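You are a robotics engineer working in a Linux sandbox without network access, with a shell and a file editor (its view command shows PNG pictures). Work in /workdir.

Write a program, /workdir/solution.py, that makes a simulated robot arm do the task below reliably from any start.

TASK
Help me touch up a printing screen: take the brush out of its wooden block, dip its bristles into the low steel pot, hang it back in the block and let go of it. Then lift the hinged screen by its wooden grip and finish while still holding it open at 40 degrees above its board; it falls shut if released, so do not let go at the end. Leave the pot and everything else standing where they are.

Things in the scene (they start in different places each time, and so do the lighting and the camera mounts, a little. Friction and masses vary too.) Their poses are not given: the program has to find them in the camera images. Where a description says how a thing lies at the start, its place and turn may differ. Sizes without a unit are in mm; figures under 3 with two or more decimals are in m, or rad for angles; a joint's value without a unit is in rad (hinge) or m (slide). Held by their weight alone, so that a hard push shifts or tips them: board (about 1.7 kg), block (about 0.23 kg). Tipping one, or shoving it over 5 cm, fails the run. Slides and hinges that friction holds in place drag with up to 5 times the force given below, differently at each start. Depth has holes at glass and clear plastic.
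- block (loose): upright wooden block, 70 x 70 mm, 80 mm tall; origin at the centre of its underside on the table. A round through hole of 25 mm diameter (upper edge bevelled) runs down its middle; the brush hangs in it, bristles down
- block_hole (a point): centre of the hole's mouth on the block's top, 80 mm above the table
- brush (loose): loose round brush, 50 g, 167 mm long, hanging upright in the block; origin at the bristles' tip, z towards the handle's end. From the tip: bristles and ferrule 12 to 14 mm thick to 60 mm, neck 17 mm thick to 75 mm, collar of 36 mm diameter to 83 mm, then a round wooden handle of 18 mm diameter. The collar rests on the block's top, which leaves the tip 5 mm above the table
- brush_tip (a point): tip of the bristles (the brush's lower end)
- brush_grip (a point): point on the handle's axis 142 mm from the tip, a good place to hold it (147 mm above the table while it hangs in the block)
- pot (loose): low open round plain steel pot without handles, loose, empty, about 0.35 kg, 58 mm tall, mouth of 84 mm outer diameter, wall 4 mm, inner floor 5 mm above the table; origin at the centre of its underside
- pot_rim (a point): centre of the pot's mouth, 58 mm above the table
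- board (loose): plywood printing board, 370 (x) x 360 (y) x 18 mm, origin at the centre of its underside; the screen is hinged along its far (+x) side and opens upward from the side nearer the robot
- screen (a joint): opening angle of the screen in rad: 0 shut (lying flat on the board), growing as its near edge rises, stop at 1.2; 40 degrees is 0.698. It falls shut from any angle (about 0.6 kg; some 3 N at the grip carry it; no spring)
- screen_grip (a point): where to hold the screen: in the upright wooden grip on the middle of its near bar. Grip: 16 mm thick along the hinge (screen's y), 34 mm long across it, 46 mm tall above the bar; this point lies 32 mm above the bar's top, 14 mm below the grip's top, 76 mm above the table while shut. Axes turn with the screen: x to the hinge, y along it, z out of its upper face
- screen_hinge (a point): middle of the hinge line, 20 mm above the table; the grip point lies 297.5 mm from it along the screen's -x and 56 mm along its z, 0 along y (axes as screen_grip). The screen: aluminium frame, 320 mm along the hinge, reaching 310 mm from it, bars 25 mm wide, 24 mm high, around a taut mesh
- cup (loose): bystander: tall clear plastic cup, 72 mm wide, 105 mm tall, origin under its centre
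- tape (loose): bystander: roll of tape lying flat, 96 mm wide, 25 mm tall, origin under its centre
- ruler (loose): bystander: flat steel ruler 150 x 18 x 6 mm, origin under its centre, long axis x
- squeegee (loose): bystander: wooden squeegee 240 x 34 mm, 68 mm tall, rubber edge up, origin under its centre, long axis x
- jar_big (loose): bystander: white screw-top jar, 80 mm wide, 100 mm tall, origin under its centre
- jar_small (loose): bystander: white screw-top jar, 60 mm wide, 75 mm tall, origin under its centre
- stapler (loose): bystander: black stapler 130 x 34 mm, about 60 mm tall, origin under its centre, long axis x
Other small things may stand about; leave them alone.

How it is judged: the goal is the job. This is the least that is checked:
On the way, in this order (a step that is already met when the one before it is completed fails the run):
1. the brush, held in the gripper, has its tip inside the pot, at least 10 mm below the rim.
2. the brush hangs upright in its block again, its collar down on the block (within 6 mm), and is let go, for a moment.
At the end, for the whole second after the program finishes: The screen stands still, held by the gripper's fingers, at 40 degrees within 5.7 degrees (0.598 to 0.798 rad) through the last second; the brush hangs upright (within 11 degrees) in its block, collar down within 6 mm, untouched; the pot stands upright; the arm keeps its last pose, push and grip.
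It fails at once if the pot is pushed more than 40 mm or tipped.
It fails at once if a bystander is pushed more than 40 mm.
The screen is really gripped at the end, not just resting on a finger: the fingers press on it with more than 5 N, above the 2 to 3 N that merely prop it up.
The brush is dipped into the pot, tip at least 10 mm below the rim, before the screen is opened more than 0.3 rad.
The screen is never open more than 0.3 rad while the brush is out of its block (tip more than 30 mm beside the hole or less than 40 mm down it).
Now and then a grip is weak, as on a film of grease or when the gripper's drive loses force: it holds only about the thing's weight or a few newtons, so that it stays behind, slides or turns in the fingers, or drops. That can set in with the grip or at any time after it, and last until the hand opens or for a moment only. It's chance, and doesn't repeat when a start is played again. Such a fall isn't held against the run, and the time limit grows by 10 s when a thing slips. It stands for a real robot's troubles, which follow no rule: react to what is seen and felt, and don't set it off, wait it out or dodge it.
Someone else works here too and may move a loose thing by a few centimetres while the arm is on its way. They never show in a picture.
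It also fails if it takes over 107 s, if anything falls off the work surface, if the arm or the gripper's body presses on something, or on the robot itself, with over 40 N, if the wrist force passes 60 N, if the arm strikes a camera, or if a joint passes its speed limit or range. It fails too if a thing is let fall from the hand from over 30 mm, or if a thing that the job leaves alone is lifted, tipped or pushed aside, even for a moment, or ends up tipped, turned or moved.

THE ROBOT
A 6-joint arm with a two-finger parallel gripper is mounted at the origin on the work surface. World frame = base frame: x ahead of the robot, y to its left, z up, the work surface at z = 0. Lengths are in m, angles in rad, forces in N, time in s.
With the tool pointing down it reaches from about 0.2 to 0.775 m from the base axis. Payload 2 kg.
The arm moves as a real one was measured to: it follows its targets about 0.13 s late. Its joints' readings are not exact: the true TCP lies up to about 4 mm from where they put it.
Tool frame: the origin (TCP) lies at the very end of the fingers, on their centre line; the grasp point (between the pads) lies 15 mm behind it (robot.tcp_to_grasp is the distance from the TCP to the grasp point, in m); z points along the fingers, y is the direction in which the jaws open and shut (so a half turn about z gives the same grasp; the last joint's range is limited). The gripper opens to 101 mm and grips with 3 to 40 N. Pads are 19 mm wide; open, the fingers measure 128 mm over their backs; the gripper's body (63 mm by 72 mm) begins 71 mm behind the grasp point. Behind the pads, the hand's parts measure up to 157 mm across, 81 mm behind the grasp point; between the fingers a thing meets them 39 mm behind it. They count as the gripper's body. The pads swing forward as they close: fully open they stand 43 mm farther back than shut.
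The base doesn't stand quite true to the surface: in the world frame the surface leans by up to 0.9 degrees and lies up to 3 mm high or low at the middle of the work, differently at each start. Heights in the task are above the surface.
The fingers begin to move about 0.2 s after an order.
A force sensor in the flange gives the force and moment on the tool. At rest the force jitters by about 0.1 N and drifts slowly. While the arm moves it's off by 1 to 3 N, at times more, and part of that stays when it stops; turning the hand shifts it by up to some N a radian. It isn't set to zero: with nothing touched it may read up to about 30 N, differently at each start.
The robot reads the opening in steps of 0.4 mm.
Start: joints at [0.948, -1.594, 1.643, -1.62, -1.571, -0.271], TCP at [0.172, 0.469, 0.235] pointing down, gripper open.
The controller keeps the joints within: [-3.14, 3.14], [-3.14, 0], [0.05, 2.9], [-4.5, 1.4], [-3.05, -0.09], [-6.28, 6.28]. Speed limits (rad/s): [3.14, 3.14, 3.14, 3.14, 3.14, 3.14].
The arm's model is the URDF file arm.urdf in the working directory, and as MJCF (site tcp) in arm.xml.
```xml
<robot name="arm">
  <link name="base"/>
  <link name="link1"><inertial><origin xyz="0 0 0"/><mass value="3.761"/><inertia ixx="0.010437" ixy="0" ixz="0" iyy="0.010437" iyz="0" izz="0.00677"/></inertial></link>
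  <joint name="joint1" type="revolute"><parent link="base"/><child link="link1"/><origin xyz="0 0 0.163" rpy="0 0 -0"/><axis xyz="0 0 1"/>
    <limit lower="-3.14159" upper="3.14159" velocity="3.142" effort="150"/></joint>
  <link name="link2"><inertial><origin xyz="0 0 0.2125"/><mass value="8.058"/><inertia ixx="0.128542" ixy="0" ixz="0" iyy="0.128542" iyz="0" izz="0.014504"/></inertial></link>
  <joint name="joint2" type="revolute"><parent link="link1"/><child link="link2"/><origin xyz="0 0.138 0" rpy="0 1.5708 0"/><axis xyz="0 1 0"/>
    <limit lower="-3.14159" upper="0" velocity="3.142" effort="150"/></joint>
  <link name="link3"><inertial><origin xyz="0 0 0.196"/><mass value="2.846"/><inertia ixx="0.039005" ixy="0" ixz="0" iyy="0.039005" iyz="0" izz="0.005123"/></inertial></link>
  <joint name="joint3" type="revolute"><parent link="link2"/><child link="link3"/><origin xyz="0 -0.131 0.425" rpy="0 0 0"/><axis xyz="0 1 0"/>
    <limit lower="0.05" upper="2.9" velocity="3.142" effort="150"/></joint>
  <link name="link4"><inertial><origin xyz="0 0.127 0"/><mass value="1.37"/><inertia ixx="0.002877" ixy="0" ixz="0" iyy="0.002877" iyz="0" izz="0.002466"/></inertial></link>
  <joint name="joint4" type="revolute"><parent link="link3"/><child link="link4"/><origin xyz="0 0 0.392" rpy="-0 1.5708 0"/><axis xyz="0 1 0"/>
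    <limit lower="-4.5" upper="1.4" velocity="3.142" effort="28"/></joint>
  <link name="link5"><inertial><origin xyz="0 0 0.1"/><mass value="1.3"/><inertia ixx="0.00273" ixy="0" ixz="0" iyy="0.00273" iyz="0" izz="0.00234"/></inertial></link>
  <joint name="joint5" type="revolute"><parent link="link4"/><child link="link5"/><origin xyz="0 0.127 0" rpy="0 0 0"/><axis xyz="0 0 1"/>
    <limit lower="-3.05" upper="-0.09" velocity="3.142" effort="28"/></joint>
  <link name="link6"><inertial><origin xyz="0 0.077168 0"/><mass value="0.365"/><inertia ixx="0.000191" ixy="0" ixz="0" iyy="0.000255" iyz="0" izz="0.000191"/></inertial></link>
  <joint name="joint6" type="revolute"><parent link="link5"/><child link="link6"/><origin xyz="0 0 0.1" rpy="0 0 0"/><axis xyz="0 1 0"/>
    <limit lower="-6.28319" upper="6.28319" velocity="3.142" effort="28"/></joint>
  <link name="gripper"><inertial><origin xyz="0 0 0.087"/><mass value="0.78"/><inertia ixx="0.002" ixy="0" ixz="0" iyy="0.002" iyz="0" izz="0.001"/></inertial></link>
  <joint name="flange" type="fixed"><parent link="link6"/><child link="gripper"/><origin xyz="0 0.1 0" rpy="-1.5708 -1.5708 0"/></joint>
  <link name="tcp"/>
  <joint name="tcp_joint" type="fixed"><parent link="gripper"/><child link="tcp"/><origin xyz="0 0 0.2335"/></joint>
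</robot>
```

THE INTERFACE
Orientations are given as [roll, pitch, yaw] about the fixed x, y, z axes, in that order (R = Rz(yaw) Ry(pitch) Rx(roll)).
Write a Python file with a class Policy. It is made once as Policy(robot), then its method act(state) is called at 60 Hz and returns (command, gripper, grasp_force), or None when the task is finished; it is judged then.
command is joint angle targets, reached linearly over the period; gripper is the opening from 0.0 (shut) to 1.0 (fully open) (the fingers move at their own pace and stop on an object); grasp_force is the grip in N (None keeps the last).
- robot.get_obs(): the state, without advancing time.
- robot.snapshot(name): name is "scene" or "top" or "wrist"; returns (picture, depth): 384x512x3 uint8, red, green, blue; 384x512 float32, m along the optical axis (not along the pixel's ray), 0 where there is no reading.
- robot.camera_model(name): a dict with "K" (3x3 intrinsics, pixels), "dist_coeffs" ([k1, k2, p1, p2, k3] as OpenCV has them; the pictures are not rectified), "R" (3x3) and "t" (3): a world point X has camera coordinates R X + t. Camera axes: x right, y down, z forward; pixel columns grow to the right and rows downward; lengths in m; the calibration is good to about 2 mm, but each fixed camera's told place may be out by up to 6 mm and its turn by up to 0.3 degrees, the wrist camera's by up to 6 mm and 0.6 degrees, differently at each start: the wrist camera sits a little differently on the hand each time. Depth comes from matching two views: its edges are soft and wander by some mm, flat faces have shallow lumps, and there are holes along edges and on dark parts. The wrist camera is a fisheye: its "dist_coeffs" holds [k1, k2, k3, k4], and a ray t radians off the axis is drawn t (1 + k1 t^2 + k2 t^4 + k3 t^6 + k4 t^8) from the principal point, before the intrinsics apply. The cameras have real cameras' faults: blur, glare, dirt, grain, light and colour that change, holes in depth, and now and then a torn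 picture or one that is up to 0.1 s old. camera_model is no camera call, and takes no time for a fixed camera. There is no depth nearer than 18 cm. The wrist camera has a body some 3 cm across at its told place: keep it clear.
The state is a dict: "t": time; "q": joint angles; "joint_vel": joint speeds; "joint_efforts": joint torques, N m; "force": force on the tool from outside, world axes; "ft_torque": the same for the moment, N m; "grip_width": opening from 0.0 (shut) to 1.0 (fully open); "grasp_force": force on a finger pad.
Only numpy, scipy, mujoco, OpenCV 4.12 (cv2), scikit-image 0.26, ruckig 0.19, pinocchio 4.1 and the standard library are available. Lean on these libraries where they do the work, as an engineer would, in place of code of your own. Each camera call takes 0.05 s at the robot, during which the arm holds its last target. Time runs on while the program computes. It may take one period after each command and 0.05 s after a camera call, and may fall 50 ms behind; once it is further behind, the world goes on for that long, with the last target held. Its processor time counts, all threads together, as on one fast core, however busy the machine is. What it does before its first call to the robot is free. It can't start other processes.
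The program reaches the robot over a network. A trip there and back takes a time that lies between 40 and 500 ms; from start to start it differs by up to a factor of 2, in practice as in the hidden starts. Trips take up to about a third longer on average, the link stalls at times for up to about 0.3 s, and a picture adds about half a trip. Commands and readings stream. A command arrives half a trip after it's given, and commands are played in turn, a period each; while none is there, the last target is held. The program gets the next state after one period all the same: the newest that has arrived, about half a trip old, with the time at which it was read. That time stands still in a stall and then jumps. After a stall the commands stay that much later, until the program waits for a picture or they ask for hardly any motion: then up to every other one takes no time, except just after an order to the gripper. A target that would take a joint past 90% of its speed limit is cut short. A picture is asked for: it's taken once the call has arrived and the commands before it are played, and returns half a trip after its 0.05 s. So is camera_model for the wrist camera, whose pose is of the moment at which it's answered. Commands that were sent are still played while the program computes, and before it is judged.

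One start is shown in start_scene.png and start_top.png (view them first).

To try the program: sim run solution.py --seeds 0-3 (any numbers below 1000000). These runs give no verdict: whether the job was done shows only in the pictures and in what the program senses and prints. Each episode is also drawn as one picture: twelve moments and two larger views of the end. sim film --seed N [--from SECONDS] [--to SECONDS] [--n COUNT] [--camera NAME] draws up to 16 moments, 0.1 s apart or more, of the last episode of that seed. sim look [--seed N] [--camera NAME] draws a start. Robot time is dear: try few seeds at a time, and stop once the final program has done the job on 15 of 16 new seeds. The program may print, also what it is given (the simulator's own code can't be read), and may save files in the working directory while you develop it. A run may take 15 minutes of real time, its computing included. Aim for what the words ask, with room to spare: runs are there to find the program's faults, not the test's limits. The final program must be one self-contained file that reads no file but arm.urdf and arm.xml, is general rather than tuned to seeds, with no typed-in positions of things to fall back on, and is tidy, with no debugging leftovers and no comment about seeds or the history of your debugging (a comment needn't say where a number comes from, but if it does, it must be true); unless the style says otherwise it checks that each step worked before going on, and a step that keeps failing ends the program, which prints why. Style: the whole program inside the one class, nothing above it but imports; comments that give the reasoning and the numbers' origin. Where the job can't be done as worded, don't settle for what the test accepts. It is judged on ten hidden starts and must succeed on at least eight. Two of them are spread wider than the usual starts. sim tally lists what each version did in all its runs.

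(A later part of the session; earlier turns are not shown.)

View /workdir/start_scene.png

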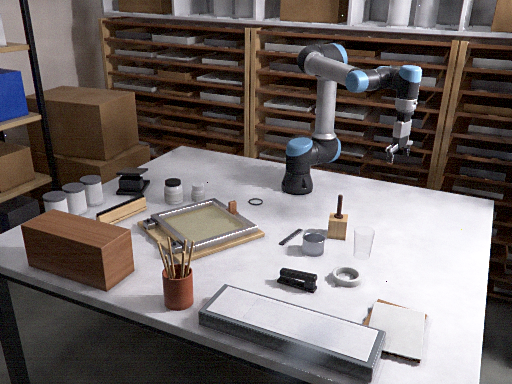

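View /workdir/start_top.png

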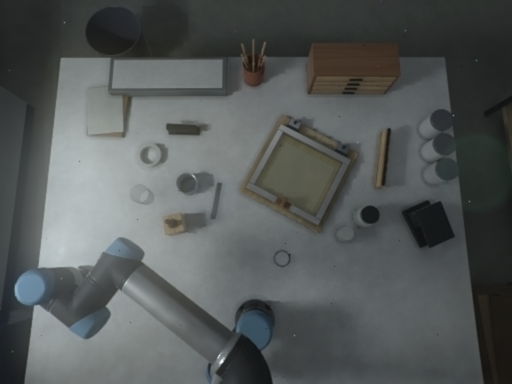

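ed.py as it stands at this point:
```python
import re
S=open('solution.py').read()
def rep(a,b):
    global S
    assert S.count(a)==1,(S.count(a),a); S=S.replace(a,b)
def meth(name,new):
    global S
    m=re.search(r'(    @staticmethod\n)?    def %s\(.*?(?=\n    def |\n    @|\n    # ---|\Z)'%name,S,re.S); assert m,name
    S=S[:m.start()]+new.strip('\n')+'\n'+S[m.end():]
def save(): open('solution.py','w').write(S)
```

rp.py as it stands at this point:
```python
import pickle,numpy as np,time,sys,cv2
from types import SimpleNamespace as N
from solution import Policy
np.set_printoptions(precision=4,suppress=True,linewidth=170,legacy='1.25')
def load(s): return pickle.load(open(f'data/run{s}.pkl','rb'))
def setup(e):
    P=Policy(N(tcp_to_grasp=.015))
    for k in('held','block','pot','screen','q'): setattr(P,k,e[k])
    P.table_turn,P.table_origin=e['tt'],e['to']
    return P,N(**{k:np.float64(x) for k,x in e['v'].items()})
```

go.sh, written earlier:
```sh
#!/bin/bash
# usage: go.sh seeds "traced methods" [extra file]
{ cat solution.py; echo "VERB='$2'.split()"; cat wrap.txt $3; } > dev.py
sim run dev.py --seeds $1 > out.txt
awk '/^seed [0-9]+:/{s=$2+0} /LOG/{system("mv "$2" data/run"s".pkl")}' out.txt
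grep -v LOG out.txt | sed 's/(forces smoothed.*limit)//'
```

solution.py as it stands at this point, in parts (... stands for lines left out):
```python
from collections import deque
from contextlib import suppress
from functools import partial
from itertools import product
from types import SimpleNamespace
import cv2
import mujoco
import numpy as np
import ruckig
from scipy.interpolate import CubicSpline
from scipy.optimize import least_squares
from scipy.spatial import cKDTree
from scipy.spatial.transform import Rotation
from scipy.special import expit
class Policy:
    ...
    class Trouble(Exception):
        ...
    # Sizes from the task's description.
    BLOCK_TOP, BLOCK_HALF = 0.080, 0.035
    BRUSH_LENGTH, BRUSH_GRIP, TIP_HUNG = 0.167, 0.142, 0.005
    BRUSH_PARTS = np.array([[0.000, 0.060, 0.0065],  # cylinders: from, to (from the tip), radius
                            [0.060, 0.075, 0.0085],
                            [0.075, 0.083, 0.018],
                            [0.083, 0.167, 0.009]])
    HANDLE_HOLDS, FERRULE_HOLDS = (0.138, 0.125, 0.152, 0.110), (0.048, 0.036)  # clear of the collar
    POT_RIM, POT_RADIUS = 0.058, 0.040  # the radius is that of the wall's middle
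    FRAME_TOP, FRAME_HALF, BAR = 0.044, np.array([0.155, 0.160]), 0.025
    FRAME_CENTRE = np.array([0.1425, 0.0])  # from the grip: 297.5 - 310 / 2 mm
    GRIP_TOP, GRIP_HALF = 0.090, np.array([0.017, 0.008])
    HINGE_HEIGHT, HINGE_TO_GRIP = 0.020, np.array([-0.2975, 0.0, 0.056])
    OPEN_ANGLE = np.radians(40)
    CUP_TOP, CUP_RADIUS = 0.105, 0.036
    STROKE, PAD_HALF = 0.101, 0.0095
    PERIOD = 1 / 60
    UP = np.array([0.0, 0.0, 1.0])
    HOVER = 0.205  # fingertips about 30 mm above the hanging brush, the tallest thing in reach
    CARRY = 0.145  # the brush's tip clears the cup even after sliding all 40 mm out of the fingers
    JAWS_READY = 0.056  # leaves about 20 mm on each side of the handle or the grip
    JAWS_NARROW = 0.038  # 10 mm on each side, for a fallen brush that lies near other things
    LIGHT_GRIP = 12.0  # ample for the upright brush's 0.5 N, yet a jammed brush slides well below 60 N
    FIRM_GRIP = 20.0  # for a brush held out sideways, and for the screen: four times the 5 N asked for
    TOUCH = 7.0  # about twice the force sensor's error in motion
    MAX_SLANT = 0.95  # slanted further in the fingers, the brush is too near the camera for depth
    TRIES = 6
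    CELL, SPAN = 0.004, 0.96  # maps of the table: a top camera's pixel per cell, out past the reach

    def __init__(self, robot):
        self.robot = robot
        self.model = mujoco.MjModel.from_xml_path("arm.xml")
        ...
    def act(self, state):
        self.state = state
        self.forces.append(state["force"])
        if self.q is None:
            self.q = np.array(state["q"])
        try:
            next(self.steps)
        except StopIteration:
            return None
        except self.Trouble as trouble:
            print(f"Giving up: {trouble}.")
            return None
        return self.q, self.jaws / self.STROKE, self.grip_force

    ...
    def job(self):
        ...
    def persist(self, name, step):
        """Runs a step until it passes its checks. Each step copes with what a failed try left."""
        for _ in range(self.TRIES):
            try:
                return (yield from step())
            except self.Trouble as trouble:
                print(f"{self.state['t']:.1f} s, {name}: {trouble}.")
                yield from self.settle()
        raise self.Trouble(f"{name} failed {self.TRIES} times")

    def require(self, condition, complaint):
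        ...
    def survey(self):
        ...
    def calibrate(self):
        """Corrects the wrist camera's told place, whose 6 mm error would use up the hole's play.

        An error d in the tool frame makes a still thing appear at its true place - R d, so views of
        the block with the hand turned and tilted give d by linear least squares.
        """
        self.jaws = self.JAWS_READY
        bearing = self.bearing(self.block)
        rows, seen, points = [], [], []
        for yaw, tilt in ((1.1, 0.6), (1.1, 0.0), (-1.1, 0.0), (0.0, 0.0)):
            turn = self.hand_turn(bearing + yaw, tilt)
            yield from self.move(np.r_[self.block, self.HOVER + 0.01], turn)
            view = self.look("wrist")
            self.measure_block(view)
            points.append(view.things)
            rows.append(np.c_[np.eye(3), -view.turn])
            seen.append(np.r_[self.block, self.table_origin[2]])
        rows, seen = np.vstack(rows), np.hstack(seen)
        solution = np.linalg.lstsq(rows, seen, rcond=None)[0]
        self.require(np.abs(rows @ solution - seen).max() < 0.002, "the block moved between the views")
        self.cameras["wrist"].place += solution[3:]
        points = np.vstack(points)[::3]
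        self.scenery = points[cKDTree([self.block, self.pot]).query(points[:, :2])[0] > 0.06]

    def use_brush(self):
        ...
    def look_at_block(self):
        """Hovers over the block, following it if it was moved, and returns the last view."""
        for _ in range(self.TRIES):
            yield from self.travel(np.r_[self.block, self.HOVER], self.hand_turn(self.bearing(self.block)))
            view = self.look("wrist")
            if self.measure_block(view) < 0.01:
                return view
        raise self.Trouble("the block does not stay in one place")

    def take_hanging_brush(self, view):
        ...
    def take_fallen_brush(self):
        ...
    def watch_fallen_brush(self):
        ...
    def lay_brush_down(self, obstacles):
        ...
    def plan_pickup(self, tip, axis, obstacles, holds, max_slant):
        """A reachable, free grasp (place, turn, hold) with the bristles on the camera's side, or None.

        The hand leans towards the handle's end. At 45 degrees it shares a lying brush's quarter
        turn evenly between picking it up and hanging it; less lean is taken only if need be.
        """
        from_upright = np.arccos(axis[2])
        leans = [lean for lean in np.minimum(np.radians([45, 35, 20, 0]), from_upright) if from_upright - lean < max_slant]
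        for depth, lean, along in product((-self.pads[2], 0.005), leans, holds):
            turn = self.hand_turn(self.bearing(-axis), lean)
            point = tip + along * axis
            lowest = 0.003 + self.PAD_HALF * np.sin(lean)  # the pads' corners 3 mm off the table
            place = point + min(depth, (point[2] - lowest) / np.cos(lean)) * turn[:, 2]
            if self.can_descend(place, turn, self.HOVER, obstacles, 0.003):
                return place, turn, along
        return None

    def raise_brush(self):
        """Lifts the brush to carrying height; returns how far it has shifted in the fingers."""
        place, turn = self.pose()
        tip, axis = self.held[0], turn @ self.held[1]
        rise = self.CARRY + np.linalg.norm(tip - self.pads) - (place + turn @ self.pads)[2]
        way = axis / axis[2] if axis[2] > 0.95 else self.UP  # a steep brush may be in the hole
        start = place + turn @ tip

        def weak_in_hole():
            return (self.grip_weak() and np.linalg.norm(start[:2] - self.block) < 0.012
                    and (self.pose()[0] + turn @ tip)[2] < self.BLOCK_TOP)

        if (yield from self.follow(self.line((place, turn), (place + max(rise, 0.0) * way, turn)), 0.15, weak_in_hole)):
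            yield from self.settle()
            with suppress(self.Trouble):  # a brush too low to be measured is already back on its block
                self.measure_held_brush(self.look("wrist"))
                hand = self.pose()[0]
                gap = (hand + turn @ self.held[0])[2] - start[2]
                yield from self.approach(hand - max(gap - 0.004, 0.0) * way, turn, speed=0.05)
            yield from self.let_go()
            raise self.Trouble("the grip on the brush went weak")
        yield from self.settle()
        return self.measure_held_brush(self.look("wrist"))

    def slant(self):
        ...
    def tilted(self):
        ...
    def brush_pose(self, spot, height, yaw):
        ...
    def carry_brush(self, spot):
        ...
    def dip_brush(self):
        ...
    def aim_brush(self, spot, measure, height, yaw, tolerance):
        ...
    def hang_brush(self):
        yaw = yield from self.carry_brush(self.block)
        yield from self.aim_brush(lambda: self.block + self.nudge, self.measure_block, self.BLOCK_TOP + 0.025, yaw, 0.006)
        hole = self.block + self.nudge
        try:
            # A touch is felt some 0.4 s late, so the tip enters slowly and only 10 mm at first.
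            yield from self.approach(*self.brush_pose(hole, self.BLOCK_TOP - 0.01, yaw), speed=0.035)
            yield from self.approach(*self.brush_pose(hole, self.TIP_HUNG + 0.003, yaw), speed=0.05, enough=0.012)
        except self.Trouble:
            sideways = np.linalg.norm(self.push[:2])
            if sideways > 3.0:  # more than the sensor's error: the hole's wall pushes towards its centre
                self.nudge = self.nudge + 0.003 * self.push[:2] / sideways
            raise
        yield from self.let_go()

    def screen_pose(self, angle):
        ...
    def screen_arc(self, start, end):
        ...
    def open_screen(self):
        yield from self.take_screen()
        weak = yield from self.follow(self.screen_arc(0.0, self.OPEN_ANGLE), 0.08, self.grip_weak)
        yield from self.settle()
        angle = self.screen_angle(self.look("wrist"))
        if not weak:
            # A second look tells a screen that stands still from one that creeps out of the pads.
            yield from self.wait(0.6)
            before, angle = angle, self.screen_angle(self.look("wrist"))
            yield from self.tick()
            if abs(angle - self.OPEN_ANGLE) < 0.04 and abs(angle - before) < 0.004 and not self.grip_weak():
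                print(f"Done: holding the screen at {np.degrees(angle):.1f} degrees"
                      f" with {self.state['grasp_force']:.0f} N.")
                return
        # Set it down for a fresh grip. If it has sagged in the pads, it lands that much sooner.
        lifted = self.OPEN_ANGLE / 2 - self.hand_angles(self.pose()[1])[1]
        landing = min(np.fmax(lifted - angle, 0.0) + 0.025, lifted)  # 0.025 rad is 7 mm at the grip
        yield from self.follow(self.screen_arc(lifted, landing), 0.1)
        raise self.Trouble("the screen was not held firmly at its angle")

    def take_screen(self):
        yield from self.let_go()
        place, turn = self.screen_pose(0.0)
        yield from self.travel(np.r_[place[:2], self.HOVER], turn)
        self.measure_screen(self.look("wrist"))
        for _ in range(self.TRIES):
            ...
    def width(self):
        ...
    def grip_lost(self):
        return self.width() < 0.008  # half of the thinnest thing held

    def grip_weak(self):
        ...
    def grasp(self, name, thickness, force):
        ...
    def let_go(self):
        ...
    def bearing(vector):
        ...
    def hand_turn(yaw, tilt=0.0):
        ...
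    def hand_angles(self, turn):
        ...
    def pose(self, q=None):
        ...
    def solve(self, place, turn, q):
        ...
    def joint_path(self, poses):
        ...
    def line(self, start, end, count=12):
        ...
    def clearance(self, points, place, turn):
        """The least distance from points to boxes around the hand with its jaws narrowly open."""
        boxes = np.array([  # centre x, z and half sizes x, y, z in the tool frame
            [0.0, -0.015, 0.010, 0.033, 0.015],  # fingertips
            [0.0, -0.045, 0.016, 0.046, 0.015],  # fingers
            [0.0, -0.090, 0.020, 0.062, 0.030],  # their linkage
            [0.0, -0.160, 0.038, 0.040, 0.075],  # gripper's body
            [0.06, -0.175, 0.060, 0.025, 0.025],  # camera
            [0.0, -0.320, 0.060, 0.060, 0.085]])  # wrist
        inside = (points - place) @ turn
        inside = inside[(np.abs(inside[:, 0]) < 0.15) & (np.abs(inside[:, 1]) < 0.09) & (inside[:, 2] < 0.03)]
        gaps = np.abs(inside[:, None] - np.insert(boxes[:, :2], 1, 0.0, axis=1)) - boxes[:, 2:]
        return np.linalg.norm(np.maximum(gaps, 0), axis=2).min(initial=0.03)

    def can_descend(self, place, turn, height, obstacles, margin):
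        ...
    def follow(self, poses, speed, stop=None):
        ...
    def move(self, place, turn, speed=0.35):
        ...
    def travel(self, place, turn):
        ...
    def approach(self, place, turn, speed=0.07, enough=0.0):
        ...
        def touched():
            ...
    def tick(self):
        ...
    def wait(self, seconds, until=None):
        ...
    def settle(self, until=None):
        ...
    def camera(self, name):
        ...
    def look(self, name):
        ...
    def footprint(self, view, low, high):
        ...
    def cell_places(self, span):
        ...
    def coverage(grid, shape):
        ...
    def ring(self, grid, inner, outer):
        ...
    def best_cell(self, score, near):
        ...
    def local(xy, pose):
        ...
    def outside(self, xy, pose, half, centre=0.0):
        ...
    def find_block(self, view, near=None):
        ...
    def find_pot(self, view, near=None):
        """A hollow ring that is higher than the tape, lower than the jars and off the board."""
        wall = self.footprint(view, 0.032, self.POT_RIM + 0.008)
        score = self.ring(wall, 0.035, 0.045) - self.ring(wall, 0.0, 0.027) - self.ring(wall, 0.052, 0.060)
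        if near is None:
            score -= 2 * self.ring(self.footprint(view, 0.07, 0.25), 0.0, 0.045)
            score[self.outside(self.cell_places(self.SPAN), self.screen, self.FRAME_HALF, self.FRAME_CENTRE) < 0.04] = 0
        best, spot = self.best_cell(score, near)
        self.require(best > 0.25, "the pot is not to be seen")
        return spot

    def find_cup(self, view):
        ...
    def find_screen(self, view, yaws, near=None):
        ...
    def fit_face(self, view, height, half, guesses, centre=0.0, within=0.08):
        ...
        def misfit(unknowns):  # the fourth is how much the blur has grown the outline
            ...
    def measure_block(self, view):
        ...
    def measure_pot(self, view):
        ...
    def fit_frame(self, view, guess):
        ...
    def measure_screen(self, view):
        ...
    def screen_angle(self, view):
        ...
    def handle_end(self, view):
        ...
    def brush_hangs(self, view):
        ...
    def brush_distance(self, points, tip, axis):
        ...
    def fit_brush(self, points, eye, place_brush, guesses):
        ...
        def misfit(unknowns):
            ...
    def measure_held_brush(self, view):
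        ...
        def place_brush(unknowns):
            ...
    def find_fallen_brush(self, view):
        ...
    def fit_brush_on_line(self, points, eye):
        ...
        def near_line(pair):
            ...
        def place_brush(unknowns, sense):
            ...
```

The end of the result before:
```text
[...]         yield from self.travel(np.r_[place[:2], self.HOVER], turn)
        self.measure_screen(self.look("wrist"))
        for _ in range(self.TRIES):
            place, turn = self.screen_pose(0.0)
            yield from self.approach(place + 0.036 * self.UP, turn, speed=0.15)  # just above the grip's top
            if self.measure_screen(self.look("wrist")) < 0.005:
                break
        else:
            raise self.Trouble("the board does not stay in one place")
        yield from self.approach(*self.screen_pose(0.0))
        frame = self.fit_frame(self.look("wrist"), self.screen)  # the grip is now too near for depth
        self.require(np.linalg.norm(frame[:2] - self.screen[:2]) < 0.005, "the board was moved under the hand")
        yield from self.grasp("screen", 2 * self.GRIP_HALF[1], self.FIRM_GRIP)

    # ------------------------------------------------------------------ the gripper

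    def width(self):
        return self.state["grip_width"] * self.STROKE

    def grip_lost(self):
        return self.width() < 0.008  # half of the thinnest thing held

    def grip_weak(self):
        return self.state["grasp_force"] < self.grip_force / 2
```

```bash
cd /workdir; cat > e7.py <<'E'
from ed import *
rep("""        for _ in range(self.TRIES):
            try:
                return (yield from step())
""","""        for attempt in range(self.TRIES):
            try:
                if attempt:
                    yield from self.settle()
                return (yield from step())
""")
rep("""{trouble}.")
                yield from self.settle()
""","""{trouble}.")
""")
l="    HANDLE_HOLDS, FERRULE_HOLDS = (0.138, 0.125, 0.152, 0.110), (0.048, 0.036)"
rep(l+"  # clear of the collar\n","")
rep("    MAX_SLANT =",l+"  # from the tip, clear of the collar\n    MAX_SLANT =")
rep("""        self.require(np.abs(rows @ solution - seen).max() < 0.002, "the block moved between the views")
""","""        # A block moved by centimetres shows as a misfit, or as over twice the possible error.
        self.require(np.abs(rows @ solution - seen).max() < 0.0025 and np.abs(solution[3:]).max() < 0.012,
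                     "the block moved between the views")
""")
rep("# half of the thinnest thing held","# well under the 12 mm of the thinnest part held")
rep("""        boxes = np.array([  # centre x, z and half sizes x, y, z in the tool frame""","""        boxes = np.array([  # centre x, z and half sizes x, y, z in the tool frame; estimated where not given""")
rep("""        leans = [lean for lean in np.minimum(np.radians([45, 35, 20, 0]), from_upright) if from_upright - lean < max_slant]
""","""        leans = np.minimum(np.radians([45, 35, 20, 0]), from_upright)
        leans = leans[from_upright - leans < max_slant]
""")
rep("""        if (yield from self.follow(self.line((place, turn), (place + max(rise, 0.0) * way, turn)), 0.15, weak_in_hole)):
""","""        lift = self.line((place, turn), (place + max(rise, 0.0) * way, turn))
        if (yield from self.follow(lift, 0.15, weak_in_hole)):
            # Lower it only as far as it really rose: it may have slid, and the grip may have come back.
""")
rep("""        yield from self.aim_brush(lambda: self.block + self.nudge, self.measure_block, self.BLOCK_TOP + 0.025, yaw, 0.006)
""","""        yield from self.aim_brush(lambda: self.block + self.nudge, self.measure_block,
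                                  self.BLOCK_TOP + 0.025, yaw, 0.006)  # the bristles' play in the hole
""")
rep("""            score[self.outside(self.cell_places(self.SPAN), self.screen, self.FRAME_HALF, self.FRAME_CENTRE) < 0.04] = 0
""","""            off_frame = self.outside(self.cell_places(self.SPAN), self.screen, self.FRAME_HALF, self.FRAME_CENTRE)
            score[off_frame < self.POT_RADIUS] = 0
""")
save()
E
python e7.py; python - <<'E'
from rp import *
for s in(7,8,9,10,12):
    L,T=load(s);o=[]
    A=np.vstack([np.c_[np.eye(3),-e['v']['turn']] for e in L[1:5]]);B=np.hstack([np.r_[n['block'],e['to'][2]] for e,n in zip(L[1:5],L[2:6])]);x=np.linalg.lstsq(A,B)[0];print(s,x[3:],abs(A@x-B).max())
    for e in L[1:]:
        P,v=setup(e);bc,ff=P.best_cell,P.fit_face;r=[]
        P.best_cell=lambda *a:(lambda z:(r.append(round(z[0],2)),z)[1])(bc(*a));P.fit_face=lambda *a:(lambda z:(r.append(round(z[1],3)),z)[1])(ff(*a))
        try:
            if e['who']=='take_screen':
                if v.place[2]>.08:P.measure_screen(v);r=[max(r)]+r[-2:]
                else:P.fit_frame(v,P.screen)
                k='S'
            elif np.linalg.norm(v.place[:2]-P.block)<.03:P.measure_block(v);k='B'
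            elif np.linalg.norm(v.place[:2]-P.pot)<.03:P.measure_pot(v);k='P'
            else:continue
        except P.Trouble:k='FAIL'
        o.append(k+str(r))
    print(*o)
E
```

```text
7 [-0.0016  0.0018  0.0041] 0.0007851956454627412
B[0.84, 0.018] B[0.78, 0.011] B[0.79, 0.01] B[0.79, 0.015] B[0.77, 0.019] B[0.78, 0.012] B[0.8, 0.01] B[0.8, 0.016] P[0.66] P[0.6] P[0.71] B[0.78, 0.012] B[0.77, 0.017] S[1.19, 0.03, 0.01] S[1.22, 0.025, 0.01] S[0.025] S[1.21, 0.03, 0.016] S[1.21, 0.022, 0.011] S[0.029]
8 [0.0008 0.0025 0.0046] 0.0008705196080173172
B[0.83, 0.021] B[0.8, 0.013] B[0.78, 0.008] B[0.8, 0.009] B[0.82, 0.008] B[0.8, 0.011] B[0.83, 0.008] B[0.81, 0.012] P[0.7] P[0.65] P[0.75] B[0.76, 0.012] B[0.77, 0.01] S[1.2, 0.029, 0.016] S[1.23, 0.027, 0.012] S[1.22, 0.018, 0.013] S[0.024] S[1.21, 0.026, 0.015] S[1.21, 0.022, 0.012] S[0.021]
9 [-0.0004 -0.002   0.0051] 0.0006635817153301709
B[0.87, 0.023] B[0.79, 0.013] B[0.8, 0.009] B[0.79, 0.014] B[0.77, 0.01] B[0.77, 0.012] B[0.81, 0.012] B[0.8, 0.016] P[0.61] P[0.58] P[0.7] B[0.74, 0.008] B[0.79, 0.013] S[1.18, 0.021, 0.01] S[1.19, 0.03, 0.008] S[1.21, 0.029, 0.011] S[0.03] S[1.2, 0.031, 0.013] S[1.2, 0.027, 0.013] S[0.03]
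10 [0.0031 0.003  0.0006] 0.0005144817828044812
B[0.86, 0.017] B[0.78, 0.014] B[0.79, 0.009] B[0.8, 0.01] B[0.79, 0.011] B[0.79, 0.011] B[0.81, 0.01] B[0.81, 0.016] P[0.68] P[0.63] P[0.7] B[0.74, 0.011] B[0.78, 0.011] S[1.2, 0.026, 0.013] S[1.23, 0.027, 0.014] S[0.028] S[1.22, 0.027, 0.01] S[1.23, 0.026, 0.01] S[0.025]
12 [-0.003  -0.      0.0051] 0.0005712011774946283
B[0.87, 0.013] B[0.79, 0.014] B[0.78, 0.012] B[0.78, 0.007] B[0.79, 0.012] B[0.79, 0.006] B[0.78, 0.007] B[0.8, 0.01] B[0.91, 0.008] P[0.81] P[0.84] B[0.92, 0.015] B[0.76, 0.007] S[1.2, 0.026, 0.013] S[1.22, 0.023, 0.014] S[0.028]
```

```bash
cd /workdir; sim run solution.py --seeds 100-107 | tee f1.txt | sed 's/(forces smoothed.*limit)//'
```

```text
seed 100: ran (46.48 s, 2.16 s of it while the program computed)
  peaks : {'wrist_N': 7.5, 'joint_speed': 0.51}
  printed:
    Done: holding the screen at 39.6 degrees with 19 N.
seed 101: ran (45.14 s, 1.71 s of it while the program computed)
  peaks : {'wrist_N': 5.44, 'joint_speed': 0.51}
  printed:
    Done: holding the screen at 40.1 degrees with 19 N.
seed 102: ran (46.18 s, 1.66 s of it while the program computed)
  peaks : {'wrist_N': 6.29, 'joint_speed': 0.51}; upsets: ['board was moved 26 mm at 35.0 s']
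  printed:
    Done: holding the screen at 39.8 degrees with 18 N.
seed 103: ran (44.96 s, 1.9 s of it while the program computed)
  peaks : {'wrist_N': 6.05, 'joint_speed': 0.51}; upsets: ['board was moved 18 mm at 33.7 s']
  printed:
    Done: holding the screen at 39.7 degrees with 18 N.
seed 104: ran (47.75 s, 1.66 s of it while the program computed)
  peaks : {'wrist_N': 5.4, 'joint_speed': 0.51}
  printed:
    Done: holding the screen at 39.8 degrees with 18 N.
seed 105: ran (49.66 s, 1.85 s of it while the program computed)
  peaks : {'wrist_N': 5.91, 'joint_speed': 0.51}; upsets: ['board was moved 29 mm at 38.5 s']
  printed:
    Done: holding the screen at 39.8 degrees with 18 N.
seed 106: ran (48.56 s, 1.71 s of it while the program computed)
  peaks : {'wrist_N': 4.93, 'joint_speed': 0.51}
  printed:
    Done: holding the screen at 39.6 degrees with 18 N.
seed 107: ran (46.03 s, 1.76 s of it while the program computed)
  peaks : {'wrist_N': 6.28, 'joint_speed': 0.51}
  printed:
    Done: holding the screen at 40.0 degrees with 21 N.
seed 100 drawn, picture: /workdir/pics/film_47_100.png
seed 101 drawn, picture: /workdir/pics/film_47_101.png
seed 102 drawn, picture: /workdir/pics/film_47_102.png
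seed 103 drawn, picture: /workdir/pics/film_47_103.png
seed 104 drawn, picture: /workdir/pics/film_47_104.png
seed 105 drawn, picture: /workdir/pics/film_47_105.png
seed 106 drawn, picture: /workdir/pics/film_47_106.png
seed 107 drawn, picture: /workdir/pics/film_47_107.png
8 run
```

```bash
cd /workdir; sim run solution.py --seeds 108-115 | tee f2.txt | sed 's/(forces smoothed.*limit)//' | grep -v drawn; python - <<'E'
import cv2,re,numpy as np
F=re.findall(r'/workdir/pics/\S+',open('f1.txt').read()+open('f2.txt').read())
I=[cv2.resize(cv2.imread(f)[740:1000,680:1100],None,fx=1.15,fy=1.15) for f in F]
cv2.imwrite('m.png',np.vstack([np.hstack(I[i:i+4]) for i in range(0,16,4)]))
E
sim film --seed 105 --from 13 --to 49 --n 16 --camera wrist
```

View /workdir/m.png

```text
seed 108: ran (48.44 s, 1.68 s of it while the program computed)
  peaks : {'wrist_N': 7.93, 'joint_speed': 0.51}; upsets: ['board was moved 27 mm at 36.4 s']
  printed:
    Done: holding the screen at 39.8 degrees with 19 N.
seed 109: ran (45.05 s, 1.81 s of it while the program computed)
  peaks : {'wrist_N': 6.93, 'joint_speed': 0.51}
  printed:
    Done: holding the screen at 40.0 degrees with 19 N.
seed 110: ran (45.93 s, 1.93 s of it while the program computed)
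  peaks : {'wrist_N': 5.72, 'joint_speed': 0.51}
  printed:
    Done: holding the screen at 39.7 degrees with 18 N.
seed 111: ran (43.81 s, 1.77 s of it while the program computed)
  peaks : {'wrist_N': 5.11, 'joint_speed': 0.51}
  printed:
    Done: holding the screen at 39.9 degrees with 19 N.
seed 112: ran (44.26 s, 1.71 s of it while the program computed)
  peaks : {'wrist_N': 5.81, 'joint_speed': 0.51}
  printed:
    Done: holding the screen at 40.0 degrees with 18 N.
seed 113: ran (50.88 s, 1.94 s of it while the program computed)
  peaks : {'wrist_N': 4.86, 'joint_speed': 0.51}
  printed:
    14.5 s, dipping the brush: the grip on the brush is weak.
    Done: holding the screen at 40.0 degrees with 18 N.
seed 114: ran (45.81 s, 1.68 s of it while the program computed)
  peaks : {'wrist_N': 5.06, 'joint_speed': 0.51}
  printed:
    Done: holding the screen at 39.8 degrees with 19 N.
seed 115: ran (44.44 s, 1.64 s of it while the program computed)
  peaks : {'wrist_N': 5.4, 'joint_speed': 0.51}
  printed:
    Done: holding the screen at 39.9 degrees with 18 N.
8 run
picture: /workdir/pics/part_2_105.png
```

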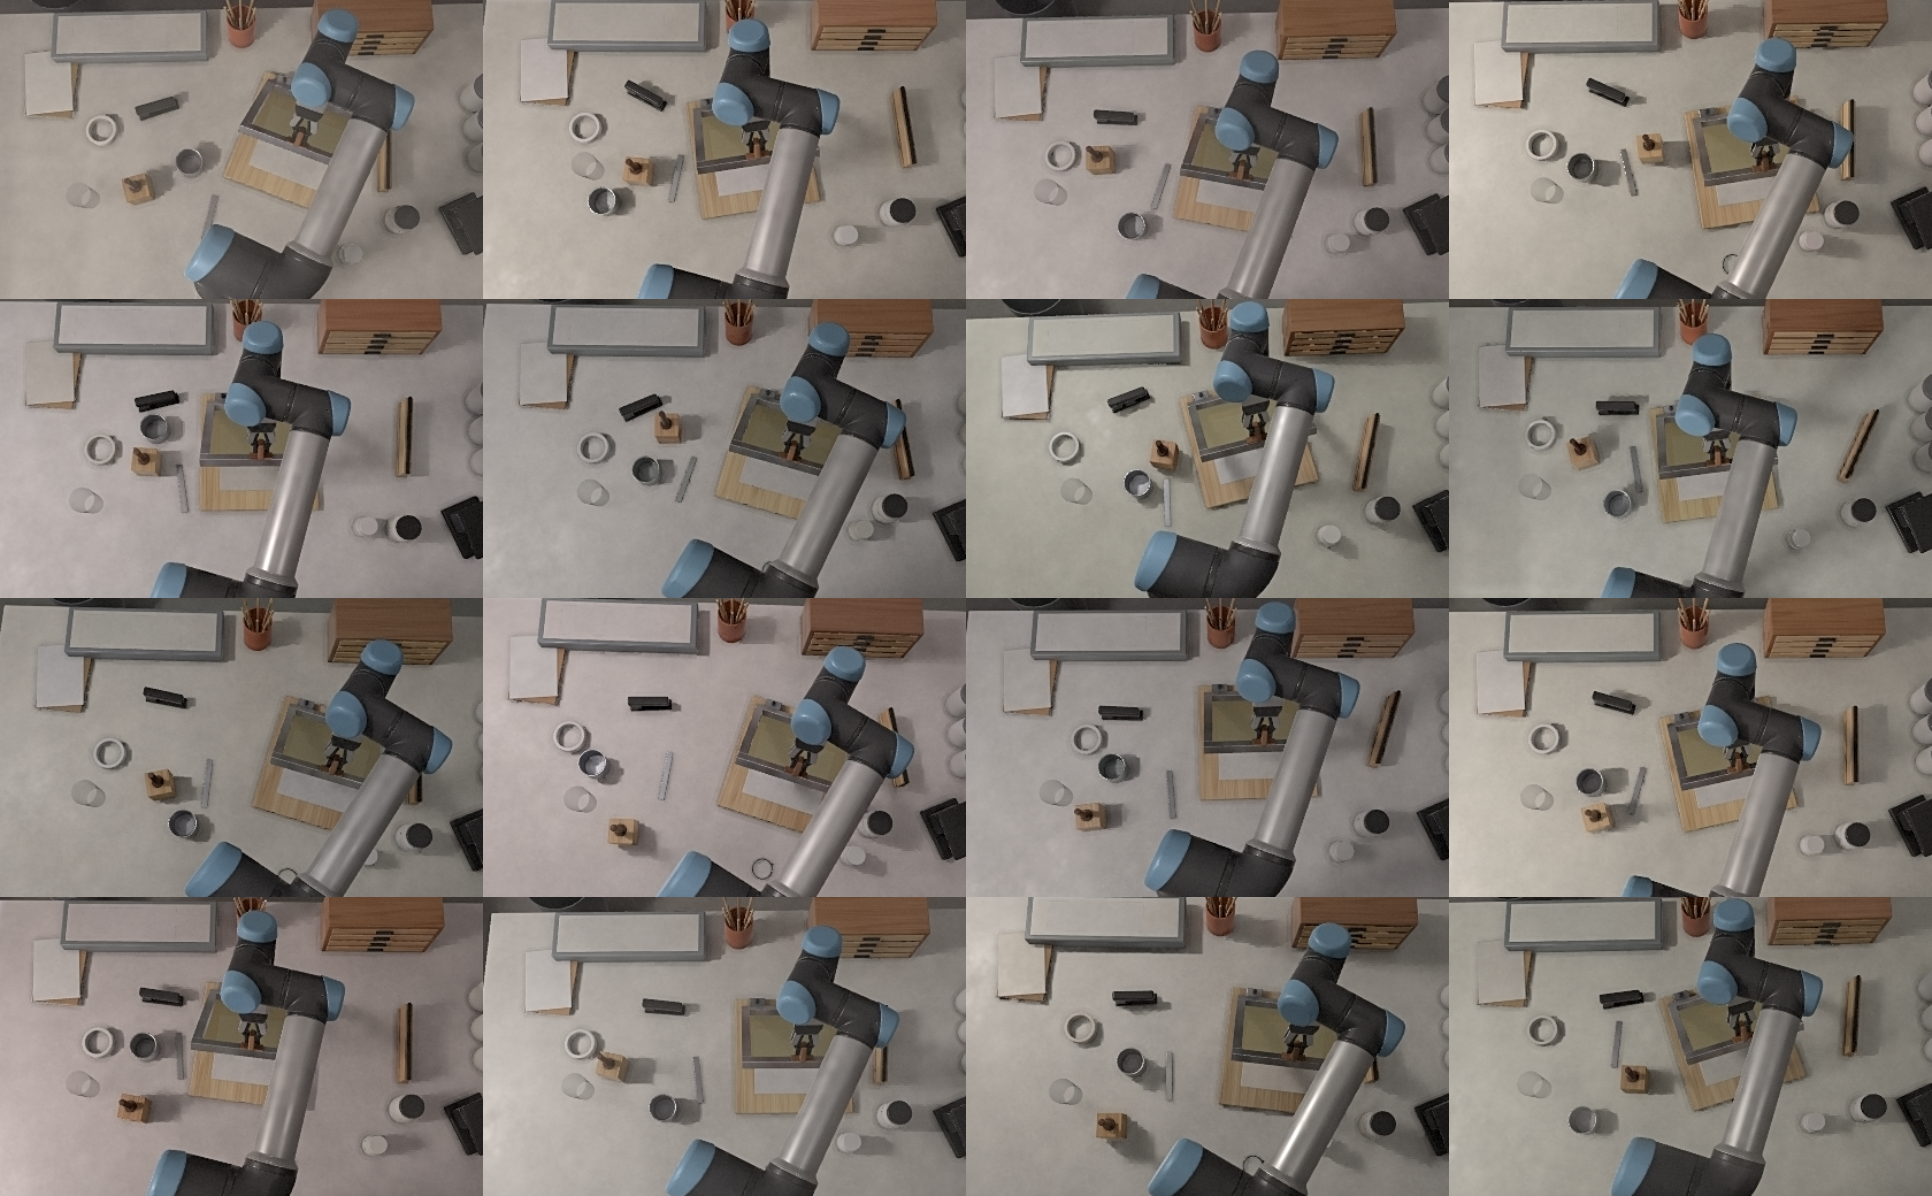

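```bash
cd /workdir; f=$(sim film --seed 105 --from 20 --to 25 --n 6 --camera scene | awk '{print $2}'); cp $f m.png; sim tally solution.py; grep -n -i "seed\|dbg\|pickle\|open(" solution.py; wc -l solution.py; rm -rf data e?.py an*.py ed.py core.py probe.py dev.py rp.py go.sh wrap.txt inj*.txt out.txt f?.txt __pycache__; ls
```

View /workdir/m.png

```text
version 1, probe.py: 8 runs, on seeds 0-7; peak wrist force 0 N, highest fall 0 mm, largest shift of a thing to be left alone 0 mm
version 2, core.py: 3 runs, on seeds 0-2; peak wrist force 2 N, highest fall 0 mm, largest shift of a thing to be left alone 0 mm
version 3, dev.py: 4 runs, on seeds 0-3; peak wrist force 7 N, highest fall 0 mm, largest shift of a thing to be left alone 0 mm
version 4, dev.py: 8 runs, on seeds 4-11; peak wrist force 6 N, highest fall 0 mm, largest shift of a thing to be left alone 0 mm
version 5, dev.py: 4 runs, on seeds 7-10; peak wrist force 62 N, highest fall 111 mm, largest shift of a thing to be left alone 0 mm
version 6, dev.py: 4 runs, on seeds 7-10; peak wrist force 46 N, highest fall 112 mm, largest shift of a thing to be left alone 0 mm
version 7, dev.py: 4 runs, on seeds 7,9-10,12; peak wrist force 6 N, highest fall 114 mm, largest shift of a thing to be left alone 0 mm
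version 8, dev.py: 4 runs, on seeds 7-10; peak wrist force 6 N, highest fall 1 mm, largest shift of a thing to be left alone 0 mm
version 9, solution.py as it stands: 16 runs, on seeds 100-115; peak wrist force 8 N, highest fall 1 mm, largest shift of a thing to be left alone 0 mm
927 solution.py
arm.urdf
arm.xml
m.png
pics
solution.py
start_scene.png
start_top.png
```

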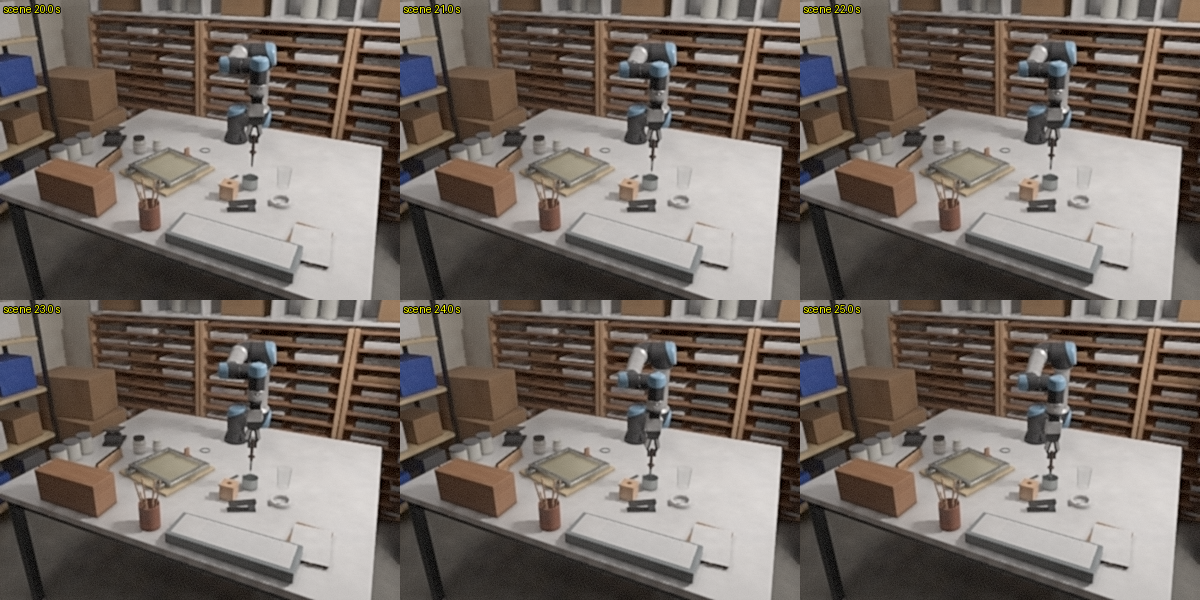

